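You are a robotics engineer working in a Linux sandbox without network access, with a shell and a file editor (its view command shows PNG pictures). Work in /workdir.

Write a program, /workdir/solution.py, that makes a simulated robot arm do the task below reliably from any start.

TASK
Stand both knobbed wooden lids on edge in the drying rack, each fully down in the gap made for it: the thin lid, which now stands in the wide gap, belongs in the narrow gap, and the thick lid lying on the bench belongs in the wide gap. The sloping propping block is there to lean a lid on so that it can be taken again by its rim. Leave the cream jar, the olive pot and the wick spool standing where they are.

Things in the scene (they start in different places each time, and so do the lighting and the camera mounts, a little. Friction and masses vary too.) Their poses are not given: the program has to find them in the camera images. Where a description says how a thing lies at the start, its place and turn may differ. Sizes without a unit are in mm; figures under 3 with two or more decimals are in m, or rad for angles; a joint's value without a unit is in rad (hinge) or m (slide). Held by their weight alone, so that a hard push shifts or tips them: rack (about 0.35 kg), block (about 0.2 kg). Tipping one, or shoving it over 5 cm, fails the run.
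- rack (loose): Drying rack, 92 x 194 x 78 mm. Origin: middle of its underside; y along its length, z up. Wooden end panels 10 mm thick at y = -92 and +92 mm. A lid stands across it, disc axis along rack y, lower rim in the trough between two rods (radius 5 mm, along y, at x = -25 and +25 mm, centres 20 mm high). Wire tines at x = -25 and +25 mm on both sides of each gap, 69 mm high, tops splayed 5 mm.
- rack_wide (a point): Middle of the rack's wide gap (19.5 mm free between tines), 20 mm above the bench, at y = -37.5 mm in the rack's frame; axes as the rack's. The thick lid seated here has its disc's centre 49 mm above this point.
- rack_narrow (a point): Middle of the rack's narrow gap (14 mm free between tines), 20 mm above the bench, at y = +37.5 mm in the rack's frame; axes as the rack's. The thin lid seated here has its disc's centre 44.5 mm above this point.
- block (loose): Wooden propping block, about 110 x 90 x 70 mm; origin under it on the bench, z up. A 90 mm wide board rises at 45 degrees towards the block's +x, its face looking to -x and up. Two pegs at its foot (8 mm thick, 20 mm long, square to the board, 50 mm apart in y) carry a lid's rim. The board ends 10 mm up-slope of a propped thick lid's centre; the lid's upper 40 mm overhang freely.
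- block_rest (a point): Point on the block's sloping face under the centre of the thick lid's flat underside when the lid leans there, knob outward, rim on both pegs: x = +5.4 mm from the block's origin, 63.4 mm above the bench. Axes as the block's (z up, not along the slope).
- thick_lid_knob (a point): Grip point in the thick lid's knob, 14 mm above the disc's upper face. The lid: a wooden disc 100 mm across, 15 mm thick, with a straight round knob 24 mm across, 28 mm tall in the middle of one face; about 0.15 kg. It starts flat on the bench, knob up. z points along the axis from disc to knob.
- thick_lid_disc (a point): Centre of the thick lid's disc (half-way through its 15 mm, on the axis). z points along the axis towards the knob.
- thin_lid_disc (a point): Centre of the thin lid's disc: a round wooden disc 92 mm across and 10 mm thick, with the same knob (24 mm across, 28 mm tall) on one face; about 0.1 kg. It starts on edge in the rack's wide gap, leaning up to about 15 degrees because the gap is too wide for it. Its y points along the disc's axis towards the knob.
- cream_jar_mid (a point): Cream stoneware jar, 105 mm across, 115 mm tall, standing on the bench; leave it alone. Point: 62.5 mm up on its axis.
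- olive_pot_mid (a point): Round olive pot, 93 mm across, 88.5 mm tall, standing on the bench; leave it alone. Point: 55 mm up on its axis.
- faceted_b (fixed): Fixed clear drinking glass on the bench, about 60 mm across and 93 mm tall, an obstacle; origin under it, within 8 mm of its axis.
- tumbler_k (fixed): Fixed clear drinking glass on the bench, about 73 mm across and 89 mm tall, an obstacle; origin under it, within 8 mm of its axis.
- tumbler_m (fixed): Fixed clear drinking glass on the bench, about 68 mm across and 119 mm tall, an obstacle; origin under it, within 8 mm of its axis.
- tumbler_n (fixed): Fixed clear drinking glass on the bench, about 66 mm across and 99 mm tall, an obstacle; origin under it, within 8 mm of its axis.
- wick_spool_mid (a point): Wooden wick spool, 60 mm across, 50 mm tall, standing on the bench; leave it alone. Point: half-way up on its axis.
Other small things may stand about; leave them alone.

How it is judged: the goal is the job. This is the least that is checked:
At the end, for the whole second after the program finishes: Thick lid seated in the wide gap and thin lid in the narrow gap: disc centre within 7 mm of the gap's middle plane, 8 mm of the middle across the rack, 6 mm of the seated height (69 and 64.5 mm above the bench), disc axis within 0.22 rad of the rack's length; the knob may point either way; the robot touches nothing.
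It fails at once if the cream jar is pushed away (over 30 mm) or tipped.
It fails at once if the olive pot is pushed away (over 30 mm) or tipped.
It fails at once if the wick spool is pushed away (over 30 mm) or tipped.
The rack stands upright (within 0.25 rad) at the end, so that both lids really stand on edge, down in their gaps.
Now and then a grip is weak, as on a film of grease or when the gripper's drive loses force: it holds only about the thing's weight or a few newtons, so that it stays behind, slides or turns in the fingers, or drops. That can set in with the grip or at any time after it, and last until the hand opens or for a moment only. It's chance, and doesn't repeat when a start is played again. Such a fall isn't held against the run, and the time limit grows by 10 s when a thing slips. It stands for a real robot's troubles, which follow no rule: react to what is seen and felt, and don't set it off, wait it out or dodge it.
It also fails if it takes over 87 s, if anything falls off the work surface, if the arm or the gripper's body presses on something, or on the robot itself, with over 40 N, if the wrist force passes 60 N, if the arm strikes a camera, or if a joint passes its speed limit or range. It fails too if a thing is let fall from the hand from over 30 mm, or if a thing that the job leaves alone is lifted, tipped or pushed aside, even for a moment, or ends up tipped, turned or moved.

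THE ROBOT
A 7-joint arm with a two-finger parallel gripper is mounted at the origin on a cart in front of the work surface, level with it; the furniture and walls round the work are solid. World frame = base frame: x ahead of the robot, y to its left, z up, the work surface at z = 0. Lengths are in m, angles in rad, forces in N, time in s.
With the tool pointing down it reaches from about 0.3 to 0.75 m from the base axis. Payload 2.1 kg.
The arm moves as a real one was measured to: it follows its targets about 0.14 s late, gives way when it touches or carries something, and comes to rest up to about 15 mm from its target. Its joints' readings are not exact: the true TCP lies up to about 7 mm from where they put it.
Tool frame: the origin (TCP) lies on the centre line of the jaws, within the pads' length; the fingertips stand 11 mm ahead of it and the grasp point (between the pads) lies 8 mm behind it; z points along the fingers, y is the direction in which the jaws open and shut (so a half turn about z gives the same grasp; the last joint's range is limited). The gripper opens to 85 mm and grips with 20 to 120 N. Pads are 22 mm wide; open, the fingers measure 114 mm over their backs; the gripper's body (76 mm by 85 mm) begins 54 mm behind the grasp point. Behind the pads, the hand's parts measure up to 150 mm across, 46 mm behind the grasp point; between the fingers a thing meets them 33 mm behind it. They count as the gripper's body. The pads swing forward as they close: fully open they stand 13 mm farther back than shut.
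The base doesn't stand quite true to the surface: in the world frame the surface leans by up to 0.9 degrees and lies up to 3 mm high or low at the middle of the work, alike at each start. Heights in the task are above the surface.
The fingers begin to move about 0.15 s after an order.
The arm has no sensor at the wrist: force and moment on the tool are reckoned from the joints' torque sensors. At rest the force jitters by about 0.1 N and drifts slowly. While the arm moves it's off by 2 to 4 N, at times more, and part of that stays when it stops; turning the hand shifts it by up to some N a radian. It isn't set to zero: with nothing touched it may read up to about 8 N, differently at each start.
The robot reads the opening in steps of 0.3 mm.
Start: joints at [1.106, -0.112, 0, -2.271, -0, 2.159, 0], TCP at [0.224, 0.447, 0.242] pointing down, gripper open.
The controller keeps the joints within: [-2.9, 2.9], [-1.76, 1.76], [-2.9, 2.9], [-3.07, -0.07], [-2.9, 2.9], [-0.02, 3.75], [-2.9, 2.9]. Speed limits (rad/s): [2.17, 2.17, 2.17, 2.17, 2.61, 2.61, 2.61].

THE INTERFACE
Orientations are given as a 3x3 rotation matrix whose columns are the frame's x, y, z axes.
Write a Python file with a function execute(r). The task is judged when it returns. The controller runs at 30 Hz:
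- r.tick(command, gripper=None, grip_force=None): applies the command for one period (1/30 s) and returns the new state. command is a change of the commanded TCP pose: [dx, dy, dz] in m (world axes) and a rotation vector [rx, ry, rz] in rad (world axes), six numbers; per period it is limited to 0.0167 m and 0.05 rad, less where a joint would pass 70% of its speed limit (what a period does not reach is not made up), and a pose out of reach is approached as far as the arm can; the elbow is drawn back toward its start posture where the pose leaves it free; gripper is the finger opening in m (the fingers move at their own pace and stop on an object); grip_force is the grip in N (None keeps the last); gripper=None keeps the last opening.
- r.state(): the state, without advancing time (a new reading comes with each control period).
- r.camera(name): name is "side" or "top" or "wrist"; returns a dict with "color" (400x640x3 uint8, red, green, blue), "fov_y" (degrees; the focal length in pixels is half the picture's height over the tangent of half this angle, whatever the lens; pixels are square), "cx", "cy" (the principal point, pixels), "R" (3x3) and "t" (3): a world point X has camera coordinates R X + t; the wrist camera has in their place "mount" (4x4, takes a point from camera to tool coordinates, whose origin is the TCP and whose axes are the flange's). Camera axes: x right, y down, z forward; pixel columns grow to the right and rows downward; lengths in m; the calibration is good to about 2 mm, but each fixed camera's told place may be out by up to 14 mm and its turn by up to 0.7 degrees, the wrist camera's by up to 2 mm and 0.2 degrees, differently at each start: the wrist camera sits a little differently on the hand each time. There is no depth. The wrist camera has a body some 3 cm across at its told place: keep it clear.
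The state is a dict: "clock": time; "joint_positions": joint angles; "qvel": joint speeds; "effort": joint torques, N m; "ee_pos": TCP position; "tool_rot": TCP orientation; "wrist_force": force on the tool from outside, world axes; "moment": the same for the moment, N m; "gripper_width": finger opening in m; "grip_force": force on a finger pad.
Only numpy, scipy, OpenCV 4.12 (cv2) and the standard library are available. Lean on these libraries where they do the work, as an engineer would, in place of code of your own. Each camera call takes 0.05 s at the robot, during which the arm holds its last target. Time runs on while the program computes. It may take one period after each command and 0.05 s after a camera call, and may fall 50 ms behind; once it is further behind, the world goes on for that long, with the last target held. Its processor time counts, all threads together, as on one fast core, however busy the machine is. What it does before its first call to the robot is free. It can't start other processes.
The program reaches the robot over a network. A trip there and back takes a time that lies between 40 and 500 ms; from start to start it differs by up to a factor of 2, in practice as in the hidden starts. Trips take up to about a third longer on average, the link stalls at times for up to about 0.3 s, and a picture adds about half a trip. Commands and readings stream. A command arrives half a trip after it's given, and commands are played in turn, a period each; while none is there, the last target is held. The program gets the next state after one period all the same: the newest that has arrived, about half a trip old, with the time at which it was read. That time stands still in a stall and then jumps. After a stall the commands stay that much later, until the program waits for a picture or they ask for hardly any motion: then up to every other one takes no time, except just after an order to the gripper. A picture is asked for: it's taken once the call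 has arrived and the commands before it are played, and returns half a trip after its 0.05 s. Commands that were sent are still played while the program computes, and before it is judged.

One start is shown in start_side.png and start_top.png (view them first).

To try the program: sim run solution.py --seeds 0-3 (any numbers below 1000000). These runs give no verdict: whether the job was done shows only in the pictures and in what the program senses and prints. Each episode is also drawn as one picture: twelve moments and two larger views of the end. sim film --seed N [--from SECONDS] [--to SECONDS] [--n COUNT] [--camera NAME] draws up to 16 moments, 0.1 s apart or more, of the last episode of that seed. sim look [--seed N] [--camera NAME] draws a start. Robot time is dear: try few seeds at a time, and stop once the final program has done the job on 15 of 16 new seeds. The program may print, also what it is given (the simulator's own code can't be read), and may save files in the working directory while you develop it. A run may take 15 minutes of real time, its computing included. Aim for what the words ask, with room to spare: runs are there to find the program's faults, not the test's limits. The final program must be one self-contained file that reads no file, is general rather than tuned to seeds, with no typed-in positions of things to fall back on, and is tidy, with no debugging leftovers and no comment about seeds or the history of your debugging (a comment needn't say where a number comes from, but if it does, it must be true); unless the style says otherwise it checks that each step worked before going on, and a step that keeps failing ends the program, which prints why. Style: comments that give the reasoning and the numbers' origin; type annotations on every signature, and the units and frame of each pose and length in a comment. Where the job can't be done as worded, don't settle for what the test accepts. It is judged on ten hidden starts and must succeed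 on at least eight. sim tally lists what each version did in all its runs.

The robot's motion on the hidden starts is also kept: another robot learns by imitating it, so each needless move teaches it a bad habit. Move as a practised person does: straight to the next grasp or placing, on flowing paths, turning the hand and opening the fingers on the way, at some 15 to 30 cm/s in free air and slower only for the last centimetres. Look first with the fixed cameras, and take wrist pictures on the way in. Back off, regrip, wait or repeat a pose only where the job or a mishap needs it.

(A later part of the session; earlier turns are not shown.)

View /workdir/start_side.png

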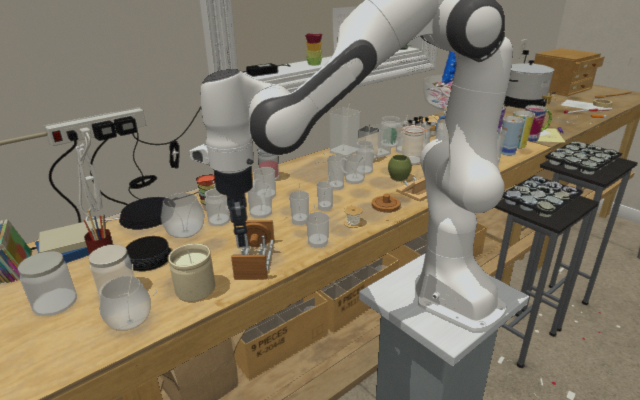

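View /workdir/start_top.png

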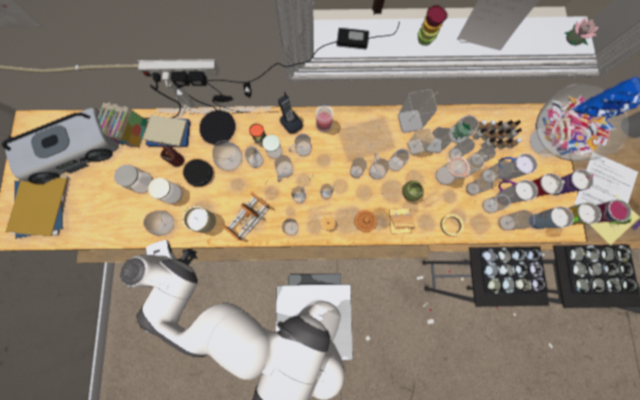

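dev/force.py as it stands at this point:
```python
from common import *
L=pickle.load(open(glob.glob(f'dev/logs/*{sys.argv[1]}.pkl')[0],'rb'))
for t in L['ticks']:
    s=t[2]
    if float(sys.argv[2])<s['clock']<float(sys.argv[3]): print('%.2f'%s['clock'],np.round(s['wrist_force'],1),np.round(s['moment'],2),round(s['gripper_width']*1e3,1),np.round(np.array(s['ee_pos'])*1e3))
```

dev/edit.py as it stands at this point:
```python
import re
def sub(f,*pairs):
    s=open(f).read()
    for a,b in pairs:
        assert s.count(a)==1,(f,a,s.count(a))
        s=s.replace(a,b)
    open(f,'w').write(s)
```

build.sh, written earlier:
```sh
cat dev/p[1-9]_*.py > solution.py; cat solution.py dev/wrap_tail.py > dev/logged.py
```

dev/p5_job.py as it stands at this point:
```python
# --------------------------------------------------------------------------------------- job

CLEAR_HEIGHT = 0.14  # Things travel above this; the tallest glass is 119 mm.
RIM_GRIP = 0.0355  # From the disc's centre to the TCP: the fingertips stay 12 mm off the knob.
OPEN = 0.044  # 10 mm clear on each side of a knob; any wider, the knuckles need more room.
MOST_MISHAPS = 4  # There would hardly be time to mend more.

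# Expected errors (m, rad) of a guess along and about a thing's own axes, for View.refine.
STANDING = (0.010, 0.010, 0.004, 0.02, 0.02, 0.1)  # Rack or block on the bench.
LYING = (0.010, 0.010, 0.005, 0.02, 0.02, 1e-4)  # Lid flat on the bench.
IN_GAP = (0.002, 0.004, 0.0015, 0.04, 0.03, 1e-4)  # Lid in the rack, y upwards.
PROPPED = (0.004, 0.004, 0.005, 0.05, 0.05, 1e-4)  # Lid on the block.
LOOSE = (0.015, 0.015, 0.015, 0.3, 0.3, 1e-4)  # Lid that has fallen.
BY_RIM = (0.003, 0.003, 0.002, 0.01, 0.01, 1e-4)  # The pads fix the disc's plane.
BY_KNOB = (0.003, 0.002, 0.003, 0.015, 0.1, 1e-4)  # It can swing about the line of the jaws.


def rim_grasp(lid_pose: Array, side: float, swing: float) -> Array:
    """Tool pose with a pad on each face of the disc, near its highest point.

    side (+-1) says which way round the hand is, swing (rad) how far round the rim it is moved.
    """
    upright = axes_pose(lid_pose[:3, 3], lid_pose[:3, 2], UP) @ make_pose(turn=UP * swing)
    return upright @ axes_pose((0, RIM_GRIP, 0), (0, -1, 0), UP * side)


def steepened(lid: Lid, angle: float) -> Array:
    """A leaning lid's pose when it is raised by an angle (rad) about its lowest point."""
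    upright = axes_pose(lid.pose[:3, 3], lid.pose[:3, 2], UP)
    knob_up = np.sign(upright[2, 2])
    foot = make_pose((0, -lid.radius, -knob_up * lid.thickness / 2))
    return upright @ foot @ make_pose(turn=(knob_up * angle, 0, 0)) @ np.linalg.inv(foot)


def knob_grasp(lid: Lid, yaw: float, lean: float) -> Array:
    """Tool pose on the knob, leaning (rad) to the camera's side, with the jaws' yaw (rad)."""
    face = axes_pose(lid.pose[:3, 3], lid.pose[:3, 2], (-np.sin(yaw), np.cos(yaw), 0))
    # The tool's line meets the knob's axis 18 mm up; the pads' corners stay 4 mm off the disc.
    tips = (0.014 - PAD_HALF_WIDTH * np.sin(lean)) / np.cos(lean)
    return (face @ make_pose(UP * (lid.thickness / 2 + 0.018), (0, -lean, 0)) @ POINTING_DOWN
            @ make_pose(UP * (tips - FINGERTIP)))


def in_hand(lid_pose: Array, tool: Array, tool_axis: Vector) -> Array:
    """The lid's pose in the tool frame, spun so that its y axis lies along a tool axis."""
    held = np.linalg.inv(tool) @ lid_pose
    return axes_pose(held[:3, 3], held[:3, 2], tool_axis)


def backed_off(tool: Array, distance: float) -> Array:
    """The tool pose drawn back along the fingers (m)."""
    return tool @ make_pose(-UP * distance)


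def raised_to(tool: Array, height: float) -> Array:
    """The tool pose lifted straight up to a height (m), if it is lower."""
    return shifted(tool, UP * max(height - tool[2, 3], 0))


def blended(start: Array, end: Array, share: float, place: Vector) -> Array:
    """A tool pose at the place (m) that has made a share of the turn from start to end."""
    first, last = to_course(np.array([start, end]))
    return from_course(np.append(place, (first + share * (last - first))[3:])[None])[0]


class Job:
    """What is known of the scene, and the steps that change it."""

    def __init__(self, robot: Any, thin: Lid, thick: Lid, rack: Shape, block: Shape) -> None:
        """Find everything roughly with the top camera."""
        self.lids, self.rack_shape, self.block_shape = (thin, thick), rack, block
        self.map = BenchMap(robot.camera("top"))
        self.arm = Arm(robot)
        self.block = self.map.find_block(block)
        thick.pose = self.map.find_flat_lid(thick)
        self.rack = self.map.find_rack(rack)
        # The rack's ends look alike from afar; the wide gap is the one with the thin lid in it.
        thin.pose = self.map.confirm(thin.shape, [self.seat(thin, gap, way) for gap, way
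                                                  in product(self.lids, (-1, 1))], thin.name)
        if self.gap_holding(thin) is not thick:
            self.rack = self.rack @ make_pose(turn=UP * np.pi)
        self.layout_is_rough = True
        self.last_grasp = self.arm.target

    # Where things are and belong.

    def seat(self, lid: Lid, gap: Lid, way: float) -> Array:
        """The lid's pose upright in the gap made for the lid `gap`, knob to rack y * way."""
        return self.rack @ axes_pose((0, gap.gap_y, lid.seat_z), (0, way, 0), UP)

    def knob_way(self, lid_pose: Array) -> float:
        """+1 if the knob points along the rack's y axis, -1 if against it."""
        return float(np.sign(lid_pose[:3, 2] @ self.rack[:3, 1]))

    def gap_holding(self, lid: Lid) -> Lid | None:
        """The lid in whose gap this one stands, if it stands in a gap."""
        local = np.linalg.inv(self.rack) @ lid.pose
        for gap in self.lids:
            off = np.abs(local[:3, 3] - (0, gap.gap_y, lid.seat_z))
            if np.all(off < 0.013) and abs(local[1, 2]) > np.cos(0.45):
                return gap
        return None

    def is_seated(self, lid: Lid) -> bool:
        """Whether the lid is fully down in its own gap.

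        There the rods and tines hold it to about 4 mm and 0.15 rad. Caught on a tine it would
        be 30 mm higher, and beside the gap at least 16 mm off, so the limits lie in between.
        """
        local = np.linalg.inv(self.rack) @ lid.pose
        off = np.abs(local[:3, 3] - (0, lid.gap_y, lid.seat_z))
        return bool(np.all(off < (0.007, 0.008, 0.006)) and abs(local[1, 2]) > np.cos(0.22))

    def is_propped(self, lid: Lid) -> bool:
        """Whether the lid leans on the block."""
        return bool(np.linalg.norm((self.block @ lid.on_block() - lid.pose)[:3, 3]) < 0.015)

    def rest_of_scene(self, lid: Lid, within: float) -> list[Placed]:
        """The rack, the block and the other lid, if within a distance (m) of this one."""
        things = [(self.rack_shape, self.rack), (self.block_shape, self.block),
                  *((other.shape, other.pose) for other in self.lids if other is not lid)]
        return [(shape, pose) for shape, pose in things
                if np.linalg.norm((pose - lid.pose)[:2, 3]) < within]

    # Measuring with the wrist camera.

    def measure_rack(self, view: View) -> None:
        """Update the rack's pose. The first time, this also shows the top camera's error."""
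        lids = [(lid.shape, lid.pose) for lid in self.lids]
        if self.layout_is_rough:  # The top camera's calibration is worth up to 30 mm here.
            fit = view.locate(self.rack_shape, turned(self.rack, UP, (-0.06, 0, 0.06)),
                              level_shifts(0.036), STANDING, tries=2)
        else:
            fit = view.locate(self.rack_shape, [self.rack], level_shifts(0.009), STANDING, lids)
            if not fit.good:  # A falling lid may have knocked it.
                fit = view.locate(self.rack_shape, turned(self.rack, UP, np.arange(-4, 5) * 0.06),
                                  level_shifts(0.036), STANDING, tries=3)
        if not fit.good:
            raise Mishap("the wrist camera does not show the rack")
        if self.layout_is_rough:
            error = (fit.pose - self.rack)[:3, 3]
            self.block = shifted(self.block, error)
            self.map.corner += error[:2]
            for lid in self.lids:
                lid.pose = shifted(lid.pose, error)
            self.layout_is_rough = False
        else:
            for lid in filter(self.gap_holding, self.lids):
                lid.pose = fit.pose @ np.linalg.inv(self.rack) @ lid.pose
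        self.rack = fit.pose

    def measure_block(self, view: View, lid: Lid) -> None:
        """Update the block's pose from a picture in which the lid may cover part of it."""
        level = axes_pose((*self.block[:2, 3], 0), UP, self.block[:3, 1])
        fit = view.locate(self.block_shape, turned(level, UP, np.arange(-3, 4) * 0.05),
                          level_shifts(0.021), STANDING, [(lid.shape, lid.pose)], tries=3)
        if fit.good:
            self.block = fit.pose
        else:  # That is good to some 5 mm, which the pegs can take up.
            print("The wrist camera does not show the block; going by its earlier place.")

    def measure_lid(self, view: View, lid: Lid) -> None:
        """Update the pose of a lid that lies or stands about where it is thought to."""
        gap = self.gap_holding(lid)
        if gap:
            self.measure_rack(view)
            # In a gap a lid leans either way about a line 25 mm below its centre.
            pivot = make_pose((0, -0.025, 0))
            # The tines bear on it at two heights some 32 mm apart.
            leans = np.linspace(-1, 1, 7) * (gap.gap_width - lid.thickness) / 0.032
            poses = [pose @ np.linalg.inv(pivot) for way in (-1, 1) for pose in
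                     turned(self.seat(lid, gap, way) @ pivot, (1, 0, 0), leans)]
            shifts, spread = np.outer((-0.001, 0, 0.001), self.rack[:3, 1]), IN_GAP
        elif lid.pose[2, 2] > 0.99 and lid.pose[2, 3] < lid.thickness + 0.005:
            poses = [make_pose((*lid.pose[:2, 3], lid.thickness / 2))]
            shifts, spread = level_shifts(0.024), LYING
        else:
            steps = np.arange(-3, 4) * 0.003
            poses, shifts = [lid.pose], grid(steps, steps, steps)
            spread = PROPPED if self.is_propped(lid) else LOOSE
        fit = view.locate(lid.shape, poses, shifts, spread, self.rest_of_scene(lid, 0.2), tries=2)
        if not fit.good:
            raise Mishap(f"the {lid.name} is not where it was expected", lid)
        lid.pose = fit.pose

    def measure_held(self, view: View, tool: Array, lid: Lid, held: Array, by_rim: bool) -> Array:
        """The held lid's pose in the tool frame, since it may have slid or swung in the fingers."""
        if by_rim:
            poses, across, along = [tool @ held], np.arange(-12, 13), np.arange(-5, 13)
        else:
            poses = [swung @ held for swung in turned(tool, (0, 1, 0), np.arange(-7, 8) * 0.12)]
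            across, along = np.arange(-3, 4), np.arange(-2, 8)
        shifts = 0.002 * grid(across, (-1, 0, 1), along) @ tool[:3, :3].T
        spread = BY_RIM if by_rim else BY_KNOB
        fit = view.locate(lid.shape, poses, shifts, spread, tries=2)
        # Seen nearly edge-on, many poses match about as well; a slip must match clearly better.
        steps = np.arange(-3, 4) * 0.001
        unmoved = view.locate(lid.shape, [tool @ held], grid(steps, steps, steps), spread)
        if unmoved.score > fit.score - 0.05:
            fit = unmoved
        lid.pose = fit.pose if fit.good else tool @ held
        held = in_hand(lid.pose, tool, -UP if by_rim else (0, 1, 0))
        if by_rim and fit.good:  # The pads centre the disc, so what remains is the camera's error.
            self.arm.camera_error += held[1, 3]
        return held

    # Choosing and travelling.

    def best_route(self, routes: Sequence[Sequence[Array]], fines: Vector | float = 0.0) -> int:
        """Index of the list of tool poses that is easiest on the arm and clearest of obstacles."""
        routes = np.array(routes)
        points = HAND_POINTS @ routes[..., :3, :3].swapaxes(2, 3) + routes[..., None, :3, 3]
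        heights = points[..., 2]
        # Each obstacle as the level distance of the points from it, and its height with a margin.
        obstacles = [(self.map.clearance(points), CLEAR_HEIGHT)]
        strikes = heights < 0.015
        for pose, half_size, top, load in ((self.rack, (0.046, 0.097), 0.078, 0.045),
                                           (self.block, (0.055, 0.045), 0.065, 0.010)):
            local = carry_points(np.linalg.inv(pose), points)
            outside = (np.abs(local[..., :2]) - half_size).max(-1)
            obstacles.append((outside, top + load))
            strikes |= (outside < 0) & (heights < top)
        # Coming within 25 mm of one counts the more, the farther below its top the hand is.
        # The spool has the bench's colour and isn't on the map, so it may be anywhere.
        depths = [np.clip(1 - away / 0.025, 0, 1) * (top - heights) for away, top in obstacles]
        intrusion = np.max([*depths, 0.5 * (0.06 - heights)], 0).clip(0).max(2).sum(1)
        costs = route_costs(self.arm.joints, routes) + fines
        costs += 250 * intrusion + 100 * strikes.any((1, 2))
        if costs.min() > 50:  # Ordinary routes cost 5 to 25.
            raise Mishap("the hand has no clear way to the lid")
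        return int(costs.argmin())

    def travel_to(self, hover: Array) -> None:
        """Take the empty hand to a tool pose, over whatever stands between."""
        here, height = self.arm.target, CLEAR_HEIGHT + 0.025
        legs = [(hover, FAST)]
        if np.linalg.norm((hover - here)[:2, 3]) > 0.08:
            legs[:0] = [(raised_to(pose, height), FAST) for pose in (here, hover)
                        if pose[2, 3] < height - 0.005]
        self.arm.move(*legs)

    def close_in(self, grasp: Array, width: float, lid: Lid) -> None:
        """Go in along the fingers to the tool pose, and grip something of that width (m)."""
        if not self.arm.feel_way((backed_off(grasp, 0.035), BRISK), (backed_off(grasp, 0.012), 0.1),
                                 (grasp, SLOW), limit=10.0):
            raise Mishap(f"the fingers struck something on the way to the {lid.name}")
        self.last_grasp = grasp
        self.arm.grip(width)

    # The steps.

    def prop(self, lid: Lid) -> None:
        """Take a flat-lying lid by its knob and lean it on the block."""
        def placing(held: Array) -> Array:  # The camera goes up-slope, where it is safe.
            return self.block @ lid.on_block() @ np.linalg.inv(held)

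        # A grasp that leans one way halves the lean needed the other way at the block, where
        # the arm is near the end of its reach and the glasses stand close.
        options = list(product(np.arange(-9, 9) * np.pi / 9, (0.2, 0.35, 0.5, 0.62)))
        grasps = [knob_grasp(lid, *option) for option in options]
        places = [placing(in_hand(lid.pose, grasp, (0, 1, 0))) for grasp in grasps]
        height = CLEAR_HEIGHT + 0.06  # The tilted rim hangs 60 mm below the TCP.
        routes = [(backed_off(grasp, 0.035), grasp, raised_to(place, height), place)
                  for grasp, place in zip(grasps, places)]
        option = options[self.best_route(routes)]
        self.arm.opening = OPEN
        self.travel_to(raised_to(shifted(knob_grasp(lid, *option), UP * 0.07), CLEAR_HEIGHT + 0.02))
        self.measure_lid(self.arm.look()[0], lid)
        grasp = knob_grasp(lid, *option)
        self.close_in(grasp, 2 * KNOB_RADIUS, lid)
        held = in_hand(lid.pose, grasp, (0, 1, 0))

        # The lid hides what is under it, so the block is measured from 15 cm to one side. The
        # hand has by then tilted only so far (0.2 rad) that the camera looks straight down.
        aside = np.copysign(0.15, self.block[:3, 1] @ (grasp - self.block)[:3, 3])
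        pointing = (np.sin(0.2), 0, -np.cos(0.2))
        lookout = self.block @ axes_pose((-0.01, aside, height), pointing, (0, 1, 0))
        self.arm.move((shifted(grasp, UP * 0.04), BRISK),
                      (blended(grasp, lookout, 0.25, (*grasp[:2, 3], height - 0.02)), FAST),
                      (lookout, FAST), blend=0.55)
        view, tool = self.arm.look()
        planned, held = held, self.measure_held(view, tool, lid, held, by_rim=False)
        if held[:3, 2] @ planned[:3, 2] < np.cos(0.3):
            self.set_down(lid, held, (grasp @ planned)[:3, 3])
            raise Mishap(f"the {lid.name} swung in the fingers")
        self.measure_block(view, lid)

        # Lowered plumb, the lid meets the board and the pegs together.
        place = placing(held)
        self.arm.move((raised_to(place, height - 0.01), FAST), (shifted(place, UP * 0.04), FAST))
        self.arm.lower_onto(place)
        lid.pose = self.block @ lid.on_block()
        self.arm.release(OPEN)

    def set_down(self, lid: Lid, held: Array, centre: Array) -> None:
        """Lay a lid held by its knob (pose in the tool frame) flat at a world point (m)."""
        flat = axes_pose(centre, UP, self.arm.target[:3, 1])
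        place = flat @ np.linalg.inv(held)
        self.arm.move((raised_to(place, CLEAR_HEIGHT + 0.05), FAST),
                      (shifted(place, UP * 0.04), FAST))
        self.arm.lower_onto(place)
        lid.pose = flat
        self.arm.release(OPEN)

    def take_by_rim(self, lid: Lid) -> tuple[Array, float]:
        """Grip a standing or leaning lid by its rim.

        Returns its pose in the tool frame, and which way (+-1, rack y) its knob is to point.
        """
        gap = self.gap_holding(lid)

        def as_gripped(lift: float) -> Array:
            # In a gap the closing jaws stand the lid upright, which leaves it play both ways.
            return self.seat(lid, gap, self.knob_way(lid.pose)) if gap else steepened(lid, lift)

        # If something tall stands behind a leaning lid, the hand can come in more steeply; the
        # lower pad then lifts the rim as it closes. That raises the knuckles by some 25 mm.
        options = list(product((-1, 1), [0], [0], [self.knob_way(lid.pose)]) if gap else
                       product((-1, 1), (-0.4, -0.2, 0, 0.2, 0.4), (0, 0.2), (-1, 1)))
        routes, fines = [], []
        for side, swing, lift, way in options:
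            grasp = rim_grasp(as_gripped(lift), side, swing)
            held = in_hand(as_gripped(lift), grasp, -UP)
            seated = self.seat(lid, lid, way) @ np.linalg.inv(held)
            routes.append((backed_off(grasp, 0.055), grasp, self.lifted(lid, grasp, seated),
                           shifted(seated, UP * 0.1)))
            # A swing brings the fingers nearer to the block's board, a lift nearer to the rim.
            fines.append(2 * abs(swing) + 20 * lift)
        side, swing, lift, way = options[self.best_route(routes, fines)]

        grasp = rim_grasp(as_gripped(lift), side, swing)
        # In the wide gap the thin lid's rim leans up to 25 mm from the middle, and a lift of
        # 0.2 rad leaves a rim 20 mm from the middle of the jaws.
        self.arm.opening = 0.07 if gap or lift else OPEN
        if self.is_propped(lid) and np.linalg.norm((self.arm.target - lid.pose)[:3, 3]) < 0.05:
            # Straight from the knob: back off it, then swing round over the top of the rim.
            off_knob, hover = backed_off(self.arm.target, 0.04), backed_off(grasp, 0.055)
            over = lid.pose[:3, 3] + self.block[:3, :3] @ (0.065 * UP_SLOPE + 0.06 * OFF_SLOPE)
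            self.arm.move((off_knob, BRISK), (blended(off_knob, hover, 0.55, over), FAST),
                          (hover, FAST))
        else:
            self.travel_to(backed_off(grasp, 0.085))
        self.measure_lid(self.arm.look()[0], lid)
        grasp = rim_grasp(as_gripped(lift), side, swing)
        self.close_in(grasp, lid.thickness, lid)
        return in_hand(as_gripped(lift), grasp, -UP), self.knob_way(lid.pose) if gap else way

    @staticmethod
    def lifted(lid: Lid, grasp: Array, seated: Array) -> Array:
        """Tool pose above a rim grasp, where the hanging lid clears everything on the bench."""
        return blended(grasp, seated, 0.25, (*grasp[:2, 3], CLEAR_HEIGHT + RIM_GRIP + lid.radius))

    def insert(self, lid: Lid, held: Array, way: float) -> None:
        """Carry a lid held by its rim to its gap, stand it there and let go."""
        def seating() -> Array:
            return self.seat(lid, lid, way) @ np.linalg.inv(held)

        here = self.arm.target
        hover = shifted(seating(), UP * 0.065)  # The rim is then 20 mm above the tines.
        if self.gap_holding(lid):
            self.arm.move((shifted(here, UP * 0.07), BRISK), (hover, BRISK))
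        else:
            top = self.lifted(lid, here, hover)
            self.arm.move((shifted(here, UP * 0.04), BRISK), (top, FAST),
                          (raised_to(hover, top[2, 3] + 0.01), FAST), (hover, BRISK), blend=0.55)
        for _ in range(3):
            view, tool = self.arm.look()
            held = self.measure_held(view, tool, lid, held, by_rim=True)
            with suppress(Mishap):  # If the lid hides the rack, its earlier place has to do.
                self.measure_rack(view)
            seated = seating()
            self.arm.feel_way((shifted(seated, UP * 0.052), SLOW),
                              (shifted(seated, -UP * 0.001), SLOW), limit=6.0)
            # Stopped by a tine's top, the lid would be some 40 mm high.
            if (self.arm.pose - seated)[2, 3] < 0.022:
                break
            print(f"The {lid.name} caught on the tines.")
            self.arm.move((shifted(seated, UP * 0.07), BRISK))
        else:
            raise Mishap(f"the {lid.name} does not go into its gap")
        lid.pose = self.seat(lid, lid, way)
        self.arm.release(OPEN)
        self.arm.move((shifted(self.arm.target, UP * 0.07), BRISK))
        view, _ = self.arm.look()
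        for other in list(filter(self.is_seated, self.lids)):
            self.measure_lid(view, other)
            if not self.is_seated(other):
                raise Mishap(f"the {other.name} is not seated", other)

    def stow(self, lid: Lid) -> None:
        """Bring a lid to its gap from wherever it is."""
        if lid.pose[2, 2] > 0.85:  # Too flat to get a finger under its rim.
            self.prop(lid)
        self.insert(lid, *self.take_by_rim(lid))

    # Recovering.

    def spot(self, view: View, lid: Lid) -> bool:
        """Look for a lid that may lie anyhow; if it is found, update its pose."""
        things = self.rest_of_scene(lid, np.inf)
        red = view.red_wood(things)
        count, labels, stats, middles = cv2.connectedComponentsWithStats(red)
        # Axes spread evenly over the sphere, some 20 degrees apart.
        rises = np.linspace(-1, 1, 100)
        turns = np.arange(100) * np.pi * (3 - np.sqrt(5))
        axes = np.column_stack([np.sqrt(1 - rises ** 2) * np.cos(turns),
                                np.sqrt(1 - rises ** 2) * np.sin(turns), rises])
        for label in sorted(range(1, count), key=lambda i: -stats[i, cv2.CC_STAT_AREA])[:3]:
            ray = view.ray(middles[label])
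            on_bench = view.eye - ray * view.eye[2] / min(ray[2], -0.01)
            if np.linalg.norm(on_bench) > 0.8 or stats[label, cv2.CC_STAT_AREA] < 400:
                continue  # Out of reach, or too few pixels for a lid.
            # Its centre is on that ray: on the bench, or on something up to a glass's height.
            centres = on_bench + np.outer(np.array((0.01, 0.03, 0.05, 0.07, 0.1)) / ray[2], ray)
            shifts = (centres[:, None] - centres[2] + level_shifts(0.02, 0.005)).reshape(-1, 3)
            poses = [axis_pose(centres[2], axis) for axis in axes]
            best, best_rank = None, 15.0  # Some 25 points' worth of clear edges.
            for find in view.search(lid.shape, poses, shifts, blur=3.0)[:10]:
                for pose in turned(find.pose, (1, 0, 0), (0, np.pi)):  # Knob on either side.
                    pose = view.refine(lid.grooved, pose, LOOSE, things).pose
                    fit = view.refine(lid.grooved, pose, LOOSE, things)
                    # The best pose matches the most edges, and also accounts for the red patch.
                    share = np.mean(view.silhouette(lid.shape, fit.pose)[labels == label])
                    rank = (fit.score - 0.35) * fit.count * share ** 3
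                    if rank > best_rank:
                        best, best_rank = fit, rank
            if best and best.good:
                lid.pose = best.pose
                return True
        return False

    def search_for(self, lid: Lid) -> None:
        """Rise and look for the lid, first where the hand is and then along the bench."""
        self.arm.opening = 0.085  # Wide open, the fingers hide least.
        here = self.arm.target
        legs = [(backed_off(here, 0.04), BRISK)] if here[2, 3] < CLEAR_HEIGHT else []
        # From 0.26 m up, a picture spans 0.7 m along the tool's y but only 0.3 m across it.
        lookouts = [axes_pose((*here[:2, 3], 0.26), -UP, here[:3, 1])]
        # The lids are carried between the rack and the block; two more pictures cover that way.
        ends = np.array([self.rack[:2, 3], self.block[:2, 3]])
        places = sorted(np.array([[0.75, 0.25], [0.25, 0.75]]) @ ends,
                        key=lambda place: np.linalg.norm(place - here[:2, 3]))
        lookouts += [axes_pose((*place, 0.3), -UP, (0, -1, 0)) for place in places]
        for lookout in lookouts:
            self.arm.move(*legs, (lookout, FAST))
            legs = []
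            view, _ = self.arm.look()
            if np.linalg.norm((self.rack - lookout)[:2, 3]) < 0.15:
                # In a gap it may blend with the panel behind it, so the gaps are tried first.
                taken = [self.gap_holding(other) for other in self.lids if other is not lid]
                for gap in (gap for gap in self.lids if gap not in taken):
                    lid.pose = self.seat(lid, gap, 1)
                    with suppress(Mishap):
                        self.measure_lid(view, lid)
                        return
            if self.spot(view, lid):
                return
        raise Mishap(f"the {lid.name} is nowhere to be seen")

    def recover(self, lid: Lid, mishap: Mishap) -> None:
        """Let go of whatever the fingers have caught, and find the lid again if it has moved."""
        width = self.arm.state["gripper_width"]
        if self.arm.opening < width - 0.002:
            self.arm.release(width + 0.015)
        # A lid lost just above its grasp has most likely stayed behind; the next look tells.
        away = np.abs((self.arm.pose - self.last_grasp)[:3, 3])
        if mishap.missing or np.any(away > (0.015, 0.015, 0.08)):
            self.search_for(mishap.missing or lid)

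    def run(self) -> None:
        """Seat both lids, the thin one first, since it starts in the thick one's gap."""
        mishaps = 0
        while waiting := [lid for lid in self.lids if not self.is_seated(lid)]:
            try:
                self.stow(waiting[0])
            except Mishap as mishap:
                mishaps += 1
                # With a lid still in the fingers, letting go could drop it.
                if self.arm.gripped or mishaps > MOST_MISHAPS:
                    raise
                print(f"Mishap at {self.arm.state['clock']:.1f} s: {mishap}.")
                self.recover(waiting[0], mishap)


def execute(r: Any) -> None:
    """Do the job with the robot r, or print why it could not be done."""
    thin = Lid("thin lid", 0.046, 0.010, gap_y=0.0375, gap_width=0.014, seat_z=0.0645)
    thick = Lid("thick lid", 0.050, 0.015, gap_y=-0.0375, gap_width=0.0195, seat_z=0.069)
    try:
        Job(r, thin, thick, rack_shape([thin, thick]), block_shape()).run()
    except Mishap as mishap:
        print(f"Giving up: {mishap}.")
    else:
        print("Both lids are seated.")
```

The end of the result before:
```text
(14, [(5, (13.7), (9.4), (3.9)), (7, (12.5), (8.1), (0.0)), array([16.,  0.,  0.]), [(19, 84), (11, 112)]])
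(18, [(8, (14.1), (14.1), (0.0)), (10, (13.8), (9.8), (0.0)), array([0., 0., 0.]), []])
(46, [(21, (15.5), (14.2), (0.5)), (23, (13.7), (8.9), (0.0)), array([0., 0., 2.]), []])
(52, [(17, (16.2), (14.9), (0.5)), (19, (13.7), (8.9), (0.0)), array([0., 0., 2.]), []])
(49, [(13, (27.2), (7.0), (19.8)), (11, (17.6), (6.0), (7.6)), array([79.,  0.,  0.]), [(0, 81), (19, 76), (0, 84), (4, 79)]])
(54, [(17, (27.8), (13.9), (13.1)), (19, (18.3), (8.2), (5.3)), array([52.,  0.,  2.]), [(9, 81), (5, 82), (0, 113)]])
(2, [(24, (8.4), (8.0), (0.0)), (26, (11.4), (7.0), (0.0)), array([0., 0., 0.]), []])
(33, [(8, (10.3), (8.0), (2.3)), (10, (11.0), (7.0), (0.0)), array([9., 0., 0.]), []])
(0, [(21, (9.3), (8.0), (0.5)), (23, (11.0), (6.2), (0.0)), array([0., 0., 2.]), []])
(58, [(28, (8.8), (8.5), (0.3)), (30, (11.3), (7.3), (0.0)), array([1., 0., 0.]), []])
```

```bash
cd /workdir && sed -i 's/fines.append(2 \* abs(swing) + 20 \* lift)/fines.append(2 * abs(swing) + 30 * lift)/' dev/p5_job.py && sh dev/build.sh && cat > dev/fault.sh <<'E'
# usage: fault.sh grip_number ticks_after seed : opens the fingers briefly to drop the lid
{ cat dev/logged.py; cat <<P
def FAULT(arm,g,L):
    gs=[k for n,k in L['ev'] if n=='grip']
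    if len(gs)==$1 and 0<=len(L['ticks'])-gs[-1]-$2<10 and arm.gripped: return arm.gripped+0.008
    return g
P
} > dev/drop_$1_$2.py; sim run dev/drop_$1_$2.py --seeds $3
E
sh dev/fault.sh 2 32 20
```

```text
seed 20: ran (41.95 s, 0.74 s of it while the program computed)
  peaks (forces smoothed over 0.04 s; joint_speed as a share of its limit): {'wrist_N': 5.38, 'joint_speed': 0.6}
  printed:
     4.62 rack sc 0.68/615 [456.8, -405.6, 0.8] [0.1, -0.2, 7.6] 0.09s
     4.62 thin lid sc 0.84/102 [-0.6, -30.1, 63.4] [-0.0, 0.98, -0.22] 0.11s
     6.38 grip 8.5 69 err [-1.2, -0.9, -2.0] [3.0, -3.0, -0.0]
     8.16 held sc 0.74/63 sc 0.73/63 [3.4, 1.4, 36.8] d [3.4, 1.4, 1.3] [0.004, -0.0, -0.006] 0.02s
     8.16 rack sc 0.78/546 [454.1, -403.2, 2.3] [-0.1, -0.5, 8.1] 0.02s
     9.86 release err [0.2, -1.0, 0.8] [1.0, 0.0, -0.0]
    11.03 rack sc 0.78/548 [454.9, -404.6, 3.6] [-0.2, -0.4, 8.1] 0.04s
    11.03 thin lid sc 0.79/108 [-0.3, 40.9, 63.6] [-0.0, 1.0, -0.1] 0.07s
    12.82 thick lid sc 0.78/131 [429.2, -56.2, 7.6] [-0.01, -0.0, 1.0] 0.02s
    14.69 grip 21.9 68 err [-0.5, -2.6, 0.6] [-2.0, -3.0, 0.0]
    Mishap at 16.5 s: the lid slipped out of the fingers.
    16.99 release err [1.1, 1.4, -1.5] [-3.0, 6.0, 13.0]
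    18.38 spot True [435.9, -18.8, 9.2] [-0.04, -0.0, 1.0] 0.88s
    20.26 thick lid sc 0.77/130 [435.9, -19.2, 6.7] [-0.01, -0.0, 1.0] 0.02s
    22.02 grip 21.6 68 err [-0.6, -1.4, -1.2] [0.0, -1.0, -0.0]
    24.94 held sc 0.73/86 sc 0.74/86 [-3.8, -0.6, 24.5] d [1.2, -0.6, 0.6] [0.004, 0.002, 0.001] 0.08s
    25.02 block sc 0.68/201 [429.8, 248.7, 1.7] [-0.1, 0.7, -163.5] 0.05s
    27.52 release err [-0.4, 0.1, 0.8] [1.0, -3.0, 0.0]
    30.34 thick lid sc 0.86/85 [-5.9, 1.3, 1.1] [0.01, -0.01, 1.0] 0.02s
    31.74 grip 14.0 69 err [2.9, -0.8, -1.5] [-0.0, 2.0, -2.0]
    37.60 held sc 0.72/72 sc 0.73/72 [-3.2, 0.2, 36.4] d [-3.2, 0.2, 0.9] [-0.003, -0.0, -0.001] 0.04s
    37.60 rack sc 0.81/410 [456.0, -404.5, 1.4] [-0.2, -0.2, 8.1] 0.02s
    39.40 release err [0.3, -0.7, 0.5] [2.0, 0.0, 0.0]
    40.58 rack sc 0.83/444 [455.9, -405.2, 3.0] [-0.2, -0.3, 8.1] 0.03s
    40.58 thin lid sc 0.72/96 [0.0, 41.4, 65.1] [-0.0, 1.0, -0.09] 0.06s
    40.63 rack sc 0.82/442 [456.0, -405.2, 3.0] [-0.2, -0.4, 8.1] 0.02s
    40.63 thick lid sc 0.84/106 [-1.3, -37.9, 66.2] [-0.03, 1.0, -0.01] 0.05s
    Both lids are seated.
    dev/logs/22725179.pkl
seed 20 drawn, picture: /workdir/pics/film_15_20.png
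1 run
```

```bash
cd /workdir && sh dev/fault.sh 3 50 21 | cut -c1-130 | sed -n '1,2p;14,200p'; sh dev/fault.sh 1 26 22 | cut -c1-130
```

```text
seed 21: ran (38.33 s, 0.62 s of it while the program computed)
  peaks (forces smoothed over 0.04 s; joint_speed as a share of its limit): {'wrist_N': 17.62, 'joint_speed': 0.62}
    16.52 held sc 0.74/85 sc 0.74/85 [-3.7, -1.1, 24.1] d [1.4, -1.1, 0.2] [0.0, 0.005, 0.0] 0.05s
    16.57 block sc 0.84/201 [500.8, 254.2, 3.5] [-1.4, 0.6, 155.3] 0.03s
    19.00 release err [-0.6, -0.5, 0.9] [1.0, -2.0, -1.0]
    21.69 thick lid sc 0.89/86 [-7.7, 2.2, -2.6] [0.01, 0.0, 1.0] 0.02s
    23.10 grip 14.0 69 err [2.1, 2.3, -1.5] [-2.0, 4.0, 1.0]
    Mishap at 25.4 s: the lid slipped out of the fingers.
    25.73 release err [5.4, 5.2, 2.5] [-7.0, 5.0, -30.0]
    27.08 spot True [497.3, 154.4, 35.4] [0.21, -0.56, -0.8] 0.63s
    29.18 thick lid sc 0.78/111 [499.0, 154.1, 31.3] [0.2, -0.56, -0.81] 0.02s
    30.73 grip 14.0 69 err [-1.6, -1.7, -1.9] [0.0, 4.0, 5.0]
    34.15 held sc 0.91/65 sc 0.90/65 [3.7, -0.7, 33.8] d [3.7, -0.7, -1.7] [0.007, -0.0, 0.002] 0.02s
    34.15 rack sc 0.84/467 [474.7, -346.1, 0.8] [0.5, 1.3, -147.5] 0.01s
    35.88 release err [1.4, -0.5, -0.4] [-0.0, -1.0, -3.0]
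    36.93 rack sc 0.84/450 [475.2, -346.9, 2.4] [0.6, 1.4, -147.4] 0.02s
    36.93 thin lid sc 0.89/92 [-0.9, 41.1, 63.4] [0.0, 1.0, -0.0] 0.04s
    36.93 rack sc 0.84/452 [475.2, -346.9, 2.4] [0.6, 1.4, -147.4] 0.01s
    36.93 thick lid sc 0.94/110 [-1.6, -38.7, 66.2] [0.0, 1.0, 0.0] 0.03s
    Both lids are seated.
    dev/logs/22807088.pkl
seed 21 drawn, picture: /workdir/pics/film_16_21.png
1 run
seed 22: ran (37.87 s, 1.18 s of it while the program computed)
  peaks (forces smoothed over 0.04 s; joint_speed as a share of its limit): {'wrist_N': 7.76, 'joint_speed': 0.63}
  printed:
     2.18 rack sc 0.68/624 [480.2, 268.8, -3.4] [0.4, -0.6, 55.3] 0.10s
     2.18 thin lid sc 0.91/109 [0.9, -30.7, 62.8] [-0.0, 0.98, -0.21] 0.13s
     3.98 grip 8.8 69 err [1.0, -0.3, -1.2] [3.0, 5.0, 1.0]
     5.78 held sc 0.28/68 sc 0.30/69 [0.0, -0.0, 35.5] d [0.0, -0.0, 0.0] [0.0, 0.0, 0.0] 0.03s
     5.85 rack sc 0.68/559 [475.6, 268.2, -2.2] [-0.1, -1.0, 55.3] 0.02s
    Mishap at 5.9 s: the lid slipped out of the fingers.
     7.02 rack sc 0.71/570 [476.5, 269.1, -0.9] [-0.8, -1.3, 55.2] 0.04s
     7.02 rack sc 0.69/535 [476.8, 268.9, -0.9] [-1.1, -1.3, 55.2] 0.02s
     7.59 spot True [471.5, 272.8, 53.1] [-0.63, 0.44, -0.63] 0.60s
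     8.69 thin lid sc 0.86/107 [474.4, 270.4, 50.9] [-0.63, 0.45, -0.63] 0.02s
    10.45 grip 8.8 69 err [2.5, -0.1, -0.2] [1.0, 3.0, 1.0]
    12.48 held sc 0.84/71 sc 0.84/71 [-2.6, 0.9, 32.1] d [-2.6, 0.9, -3.4] [-0.002, 0.0, -0.004] 0.02s
    12.48 rack sc 0.78/519 [484.4, 263.9, -3.1] [-0.5, -1.1, 55.4] 0.02s
    14.28 release err [1.1, -0.4, 0.0] [-1.0, 0.0, -2.0]
    15.50 rack sc 0.74/562 [483.5, 263.9, -1.6] [-0.7, -1.0, 55.3] 0.04s
    15.54 thin lid sc 0.95/112 [1.2, 40.5, 63.5] [-0.01, 0.99, -0.11] 0.07s
    18.14 thick lid sc 0.72/129 [513.6, -268.9, 7.8] [-0.01, 0.0, 1.0] 0.02s
    20.07 grip 21.9 69 err [1.4, -1.2, 0.5] [-2.0, 2.0, -1.0]
    22.28 held sc 0.79/88 sc 0.78/88 [-7.3, -0.4, 22.7] d [-2.3, -0.4, -1.3] [-0.003, 0.007, -0.001] 0.07s
    22.37 block sc 0.83/158 [507.4, -416.8, -3.4] [0.9, 1.0, -154.2] 0.05s
    25.07 release err [-2.8, 1.8, -5.1] [-5.0, -6.0, -0.0]
    27.96 thick lid sc 0.81/97 [2.9, 2.3, 7.9] [0.03, 0.0, 1.0] 0.02s
    29.38 grip 13.7 69 err [3.1, -1.8, -0.7] [4.0, 5.0, -1.0]
    33.77 held sc 0.81/75 sc 0.81/75 [-2.2, 0.9, 39.9] d [-2.2, 0.9, 4.4] [-0.004, 0.0, 0.009] 0.03s
    33.77 rack sc 0.80/404 [484.8, 264.0, -2.6] [-1.5, -0.9, 55.2] 0.01s
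    35.38 release err [0.3, 2.2, 0.9] [-3.0, 2.0, 2.0]
    36.44 rack sc 0.74/459 [483.2, 264.6, -1.2] [-1.5, -0.8, 55.3] 0.04s
    36.44 thin lid sc 0.91/101 [0.8, 41.6, 63.3] [-0.0, 1.0, -0.1] 0.08s
    36.50 rack sc 0.74/464 [483.2, 264.6, -1.2] [-1.4, -0.7, 55.2] 0.02s
    36.50 thick lid sc 0.89/117 [1.5, -39.3, 65.8] [0.0, 1.0, 0.01] 0.06s
    Both lids are seated.
    dev/logs/22877195.pkl
seed 22 drawn, picture: /workdir/pics/film_17_22.png
1 run
```

View /workdir/pics/film_16_21.png

```bash
cd /workdir && sim film --seed 22 --from 5 --to 12 --n 12 --camera wrist; cp $(ls -t pics/part_* | head -1) dev/b.png; sim tally | tail -5; python3 dev/force.py 7088 24.5 32.5 | awk '{print}' | awk 'NR%5==0'
```

View /workdir/dev/b.png

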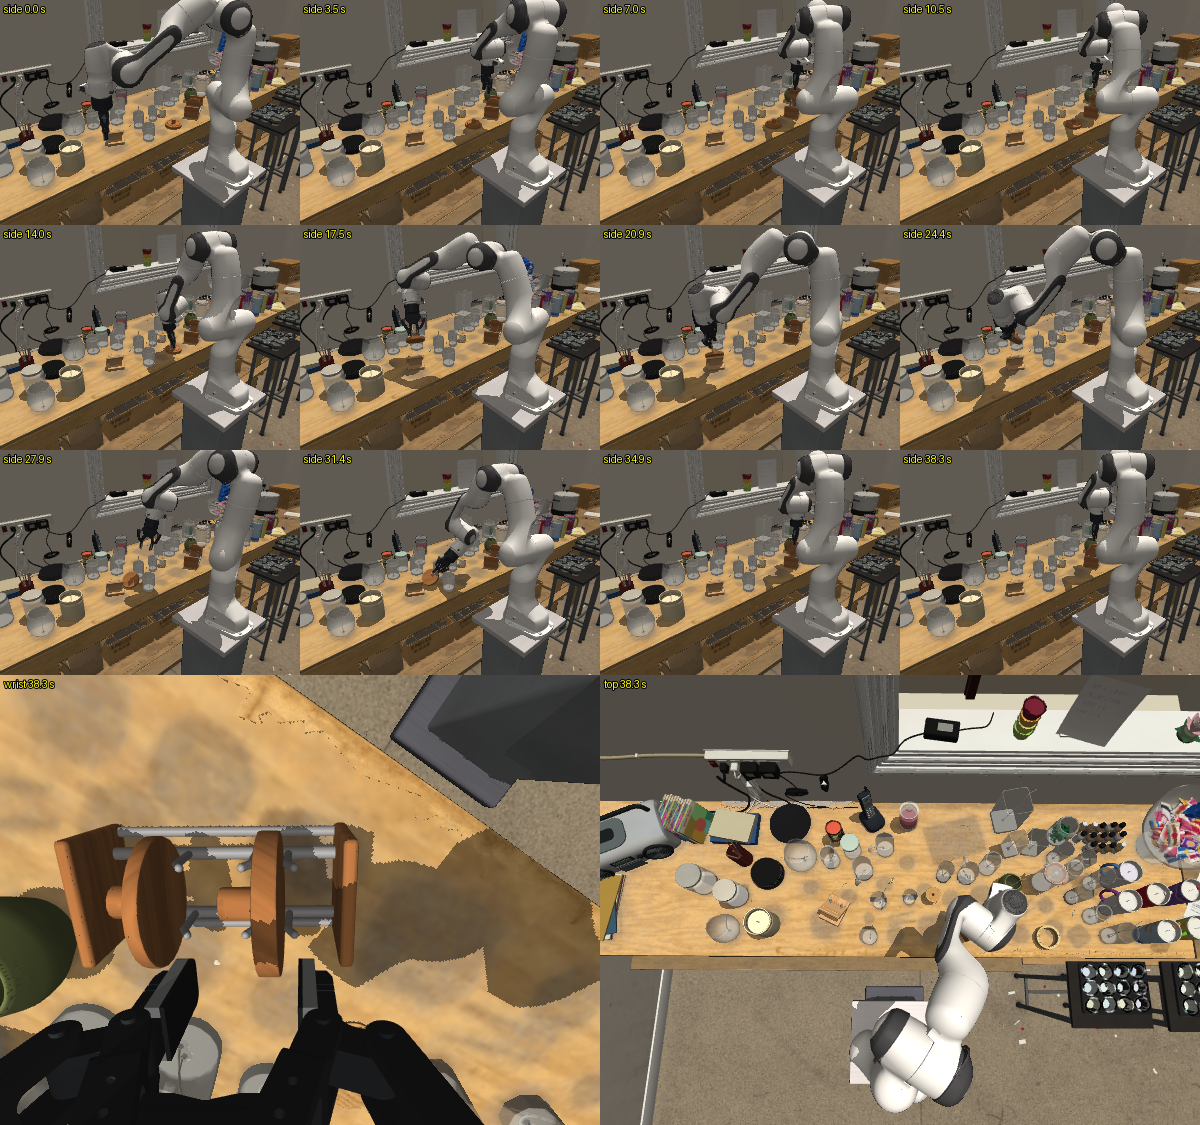

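```text
picture: /workdir/pics/part_10_22.png
version 5, dev/logged.py: 2 runs, on seeds 49,54; peak wrist force 6 N, highest fall 0 mm, largest shift of a thing to be left alone 7 mm
version 6, dev/drop_2_32.py: 1 runs, on seeds 20; peak wrist force 5 N, highest fall 116 mm, largest shift of a thing to be left alone 1 mm
version 7, dev/drop_3_50.py: 1 runs, on seeds 21; peak wrist force 18 N, highest fall 110 mm, largest shift of a thing to be left alone 2 mm
version 8, dev/drop_1_26.py: 1 runs, on seeds 22; peak wrist force 8 N, highest fall 47 mm, largest shift of a thing to be left alone 3 mm
The program as it stands hasn't run.
24.66 [-0.4  0.5  0.2] [1.08 1.11 0.28] 13.7 [483. 255. 220.]
24.82 [-1.   0.3 -0.4] [1.02 1.03 0.3 ] 13.7 [485. 225. 224.]
25.00 [-2.1 -1.3  1.4] [0.96 1.02 0.53] 17.5 [485. 181. 224.]
25.17 [-1.3 -1.3  1.9] [1.02 0.92 0.43] 23.1 [482. 140. 226.]
25.32 [-2.7 -1.5  1.1] [0.9  0.7  0.66] 20.4 [478. 103. 228.]
25.48 [-2.5 -3.4  0.5] [0.81 0.56 0.64] 0.3 [475.  66. 229.]
25.66 [-2.  -3.1  1.3] [0.71 0.58 0.37] 7.0 [473.  42. 229.]
25.82 [-2.6 -1.5  0.3] [0.75 0.5  0.57] 24.5 [472.  44. 228.]
26.00 [-3.4 -1.1  0.4] [0.8  0.48 0.71] 33.0 [470.  49. 229.]
26.14 [-3.6 -0.3 -0.5] [0.72 0.4  0.65] 54.0 [467.  54. 232.]
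26.33 [-3.7 -1.7  0.2] [0.52 0.02 0.79] 80.9 [465.  53. 247.]
26.50 [-3.5 -2.7  0.4] [ 0.25 -0.22  0.76] 85.0 [466.  47. 261.]
27.22 [-2.8 -0.8 -0.2] [ 0.12 -0.21  0.54] 85.0 [473.  48. 262.]
27.38 [-3.1 -1.1  0. ] [ 0.21 -0.24  0.59] 71.5 [472.  50. 261.]
27.54 [-3.8 -1.  -0.5] [-0.1  -0.39  0.7 ] 48.5 [472.  52. 252.]
27.72 [-3.  -0.8 -1.2] [-0.26 -0.38  0.55] 44.1 [473.  57. 233.]
27.88 [-3.5 -0.7 -0.4] [-0.43 -0.41  0.52] 44.1 [474.  56. 215.]
28.05 [-3.3  0.1 -0.8] [-0.67 -0.34  0.36] 44.1 [474.  54. 198.]
28.22 [-0.2  0.2 -0.2] [-0.89  0.05 -0.01] 44.1 [476.  52. 184.]
28.37 [-0.8  1.5 -0.4] [-1.23  0.01 -0.17] 44.1 [476.  54. 171.]
28.55 [-2.5  1.1  0.2] [-1.24 -0.16 -0.07] 44.1 [477.  55. 155.]
28.71 [-1.3 -0.2  1.1] [-1.32  0.26 -0.04] 44.1 [478.  55. 139.]
28.88 [-1.1  1.8 -0.2] [-1.51  0.02 -0.3 ] 44.1 [480.  56. 122.]
29.04 [-0.2  1.  -1.1] [-1.59  0.25 -0.19] 44.1 [481.  52. 102.]
29.34 [-0.5  1.7  0.7] [-1.67  0.19 -0.44] 44.1 [488.  52.  96.]
29.50 [0.1 1.  0.8] [-1.68  0.32 -0.35] 44.1 [489.  59.  95.]
29.67 [-0.3  2.   0.4] [-1.76  0.35 -0.47] 44.1 [489.  75.  87.]
29.83 [-0.8  2.5  0.3] [-1.74  0.28 -0.45] 44.1 [490.  96.  73.]
30.01 [-3.5  3.1  1.4] [-2.03  0.73 -0.41] 44.1 [490. 113.  60.]
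30.18 [-7.6  2.6  5.6] [-1.81  0.49 -0.34] 44.1 [489. 123.  52.]
30.33 [-14.4   3.    8.1] [-1.81  1.37  0.46] 44.1 [490. 124.  51.]
30.51 [-13.2   4.    9.7] [-1.5   0.85 -0.24] 35.6 [490. 124.  51.]
30.67 [-13.9   3.3   9.1] [-1.75  0.86 -0.03] 14.0 [492. 124.  52.]
30.83 [-14.4   2.3  11.2] [-1.52  1.04  0.49] 14.0 [493. 124.  53.]
31.00 [-8.5  1.4  3.8] [-1.92  0.95  0.46] 14.0 [493. 123.  53.]
31.18 [-5.   2.  -2.3] [-2.24  0.87  0.17] 14.0 [493. 124.  54.]
31.33 [-9.7  2.7 -4.4] [-2.59  1.35  0.54] 14.0 [492. 126.  63.]
31.50 [-13.6   3.   -6.2] [-2.54  1.74  1.09] 14.0 [490. 129.  87.]
31.68 [-1.1  0.3 -1.5] [-1.84  0.01 -0.31] 14.0 [499. 128. 135.]
31.84 [-0.4  3.6  2.9] [-1.53  0.36 -0.56] 14.0 [510. 122. 196.]
32.01 [-2.5  3.2  1.1] [-1.26  0.03 -0.4 ] 14.0 [509.  98. 230.]
32.17 [-1.3  2.6  0.3] [-1.42  0.32 -0.49] 14.0 [501.  54. 233.]
32.34 [-2.3  1.6 -0.7] [-1.38  0.28 -0.38] 14.0 [493.   4. 227.]
```

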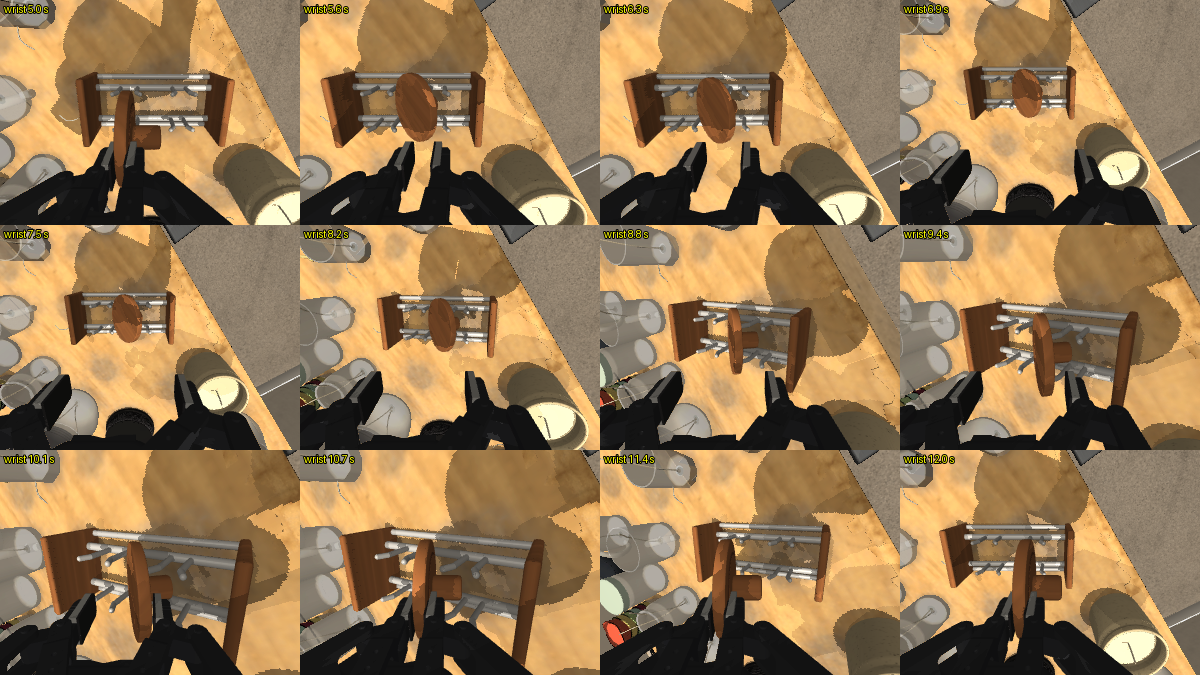

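```bash
cd /workdir && cat > /tmp/e2.py <<'E'
import sys;sys.path.insert(0,'dev')
from edit import sub
sub('dev/p5_job.py',
('''            top = self.lifted(lid, here, hover)
            self.arm.move((shifted(here, UP * 0.04), BRISK), (top, FAST),
''','''            # A fallen lid may be wedged, so it is drawn out the way the hand came in.
            free = shifted(here, UP * 0.04) if self.is_propped(lid) else backed_off(here, 0.04)
            top = self.lifted(lid, free, hover)
            self.arm.move((free, BRISK), (top, FAST),
'''))
E
python3 /tmp/e2.py && sh dev/build.sh && sh dev/fault.sh 2 78 23 | cut -c1-130 | sed -n '1,2p;12,200p'; sh dev/fault.sh 3 100 26 | cut -c1-130 | sed -n '1,2p;17,200p'
```

```text
seed 23: ran (31.62 s, 0.84 s of it while the program computed)
  peaks (forces smoothed over 0.04 s; joint_speed as a share of its limit): {'wrist_N': 6.74, 'joint_speed': 0.6}
    10.85 thick lid sc 0.70/129 [459.6, -246.0, 9.1] [-0.01, 0.0, 1.0] 0.03s
    12.69 grip 21.6 69 err [1.5, -0.5, -0.3] [-4.0, 2.0, -3.0]
    14.57 held sc 0.74/89 sc 0.74/89 [-8.0, -0.6, 23.4] d [-3.0, -0.6, -0.5] [-0.009, 0.01, -0.002] 0.05s
    14.62 block sc 0.70/139 [428.4, -422.1, 1.5] [0.5, 0.8, 164.8] 0.03s
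    Mishap at 16.4 s: the lid slipped out of the fingers.
    16.77 release err [-6.1, 2.0, -11.5] [-9.0, 1.0, -3.0]
    18.87 spot True [429.0, -418.1, 70.9] [0.63, -0.16, 0.76] 0.81s
    21.11 thick lid sc 0.84/119 [-2.3, 1.6, 1.2] [0.06, -0.01, 1.0] 0.02s
    22.74 grip 14.0 68 err [3.2, -0.4, 0.2] [0.0, 5.0, 1.0]
    27.32 held sc 0.84/75 sc 0.84/75 [0.4, 0.3, 34.3] d [0.4, 0.3, -1.2] [-0.002, 0.0, 0.002] 0.03s
    27.32 rack sc 0.81/422 [483.7, 268.2, -0.7] [0.3, 1.1, -139.3] 0.01s
    29.09 release err [1.4, 0.8, -2.6] [-2.0, 3.0, 0.0]
    30.19 rack sc 0.83/437 [483.5, 268.5, 1.4] [0.4, 1.1, -139.2] 0.03s
    30.24 thin lid sc 0.74/93 [-0.1, 41.9, 64.5] [-0.0, 0.99, -0.13] 0.06s
    30.24 rack sc 0.83/432 [483.5, 268.5, 1.4] [0.4, 1.1, -139.2] 0.02s
    30.29 thick lid sc 0.83/119 [-1.0, -38.6, 67.7] [-0.0, -1.0, -0.01] 0.06s
    Both lids are seated.
    dev/logs/22979977.pkl
seed 23 drawn, picture: /workdir/pics/film_18_23.png
1 run
seed 26: ran (38.19 s, 1.09 s of it while the program computed)
  peaks (forces smoothed over 0.04 s; joint_speed as a share of its limit): {'wrist_N': 6.9, 'joint_speed': 0.6}
    20.12 thick lid sc 0.78/98 [-2.7, 4.5, 5.4] [0.0, 0.01, 1.0] 0.02s
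    21.53 grip 14.0 68 err [3.1, -0.1, -1.1] [1.0, 2.0, 2.0]
    Mishap at 25.5 s: the lid slipped out of the fingers.
    25.99 release err [-3.8, 2.8, 0.3] [2.0, 0.0, 3.0]
    27.02 rack sc 0.81/483 [520.5, 258.4, 3.5] [-0.5, -1.4, 76.8] 0.03s
    27.55 spot True [460.3, 164.8, 34.4] [0.49, -0.33, -0.81] 0.58s
    29.08 thick lid sc 0.82/106 [459.0, 167.5, 27.8] [0.5, -0.33, -0.8] 0.02s
    31.05 grip 14.0 68 err [-3.5, -1.8, -0.3] [9.0, 8.0, 2.0]
    33.62 held sc 0.78/67 sc 0.83/67 [1.0, -1.3, 31.4] d [1.0, -1.3, -4.1] [-0.0, -0.0, 0.01] 0.04s
    33.68 rack sc 0.78/438 [521.6, 256.9, -2.0] [-1.0, -0.8, 76.7] 0.02s
    35.54 release err [0.2, 0.6, -2.0] [-1.0, 1.0, -0.0]
    36.75 rack sc 0.72/459 [521.2, 257.2, 1.2] [-0.2, -0.6, 76.9] 0.03s
    36.80 thin lid sc 0.89/102 [0.8, 41.6, 63.1] [-0.0, 1.0, -0.09] 0.06s
    36.80 rack sc 0.76/445 [520.7, 257.3, 1.1] [0.3, -0.5, 76.9] 0.01s
    36.80 thick lid sc 0.88/111 [0.9, -40.1, 68.0] [-0.01, -1.0, 0.02] 0.04s
    Both lids are seated.
    dev/logs/23062873.pkl
seed 26 drawn, picture: /workdir/pics/film_19_26.png
1 run
```

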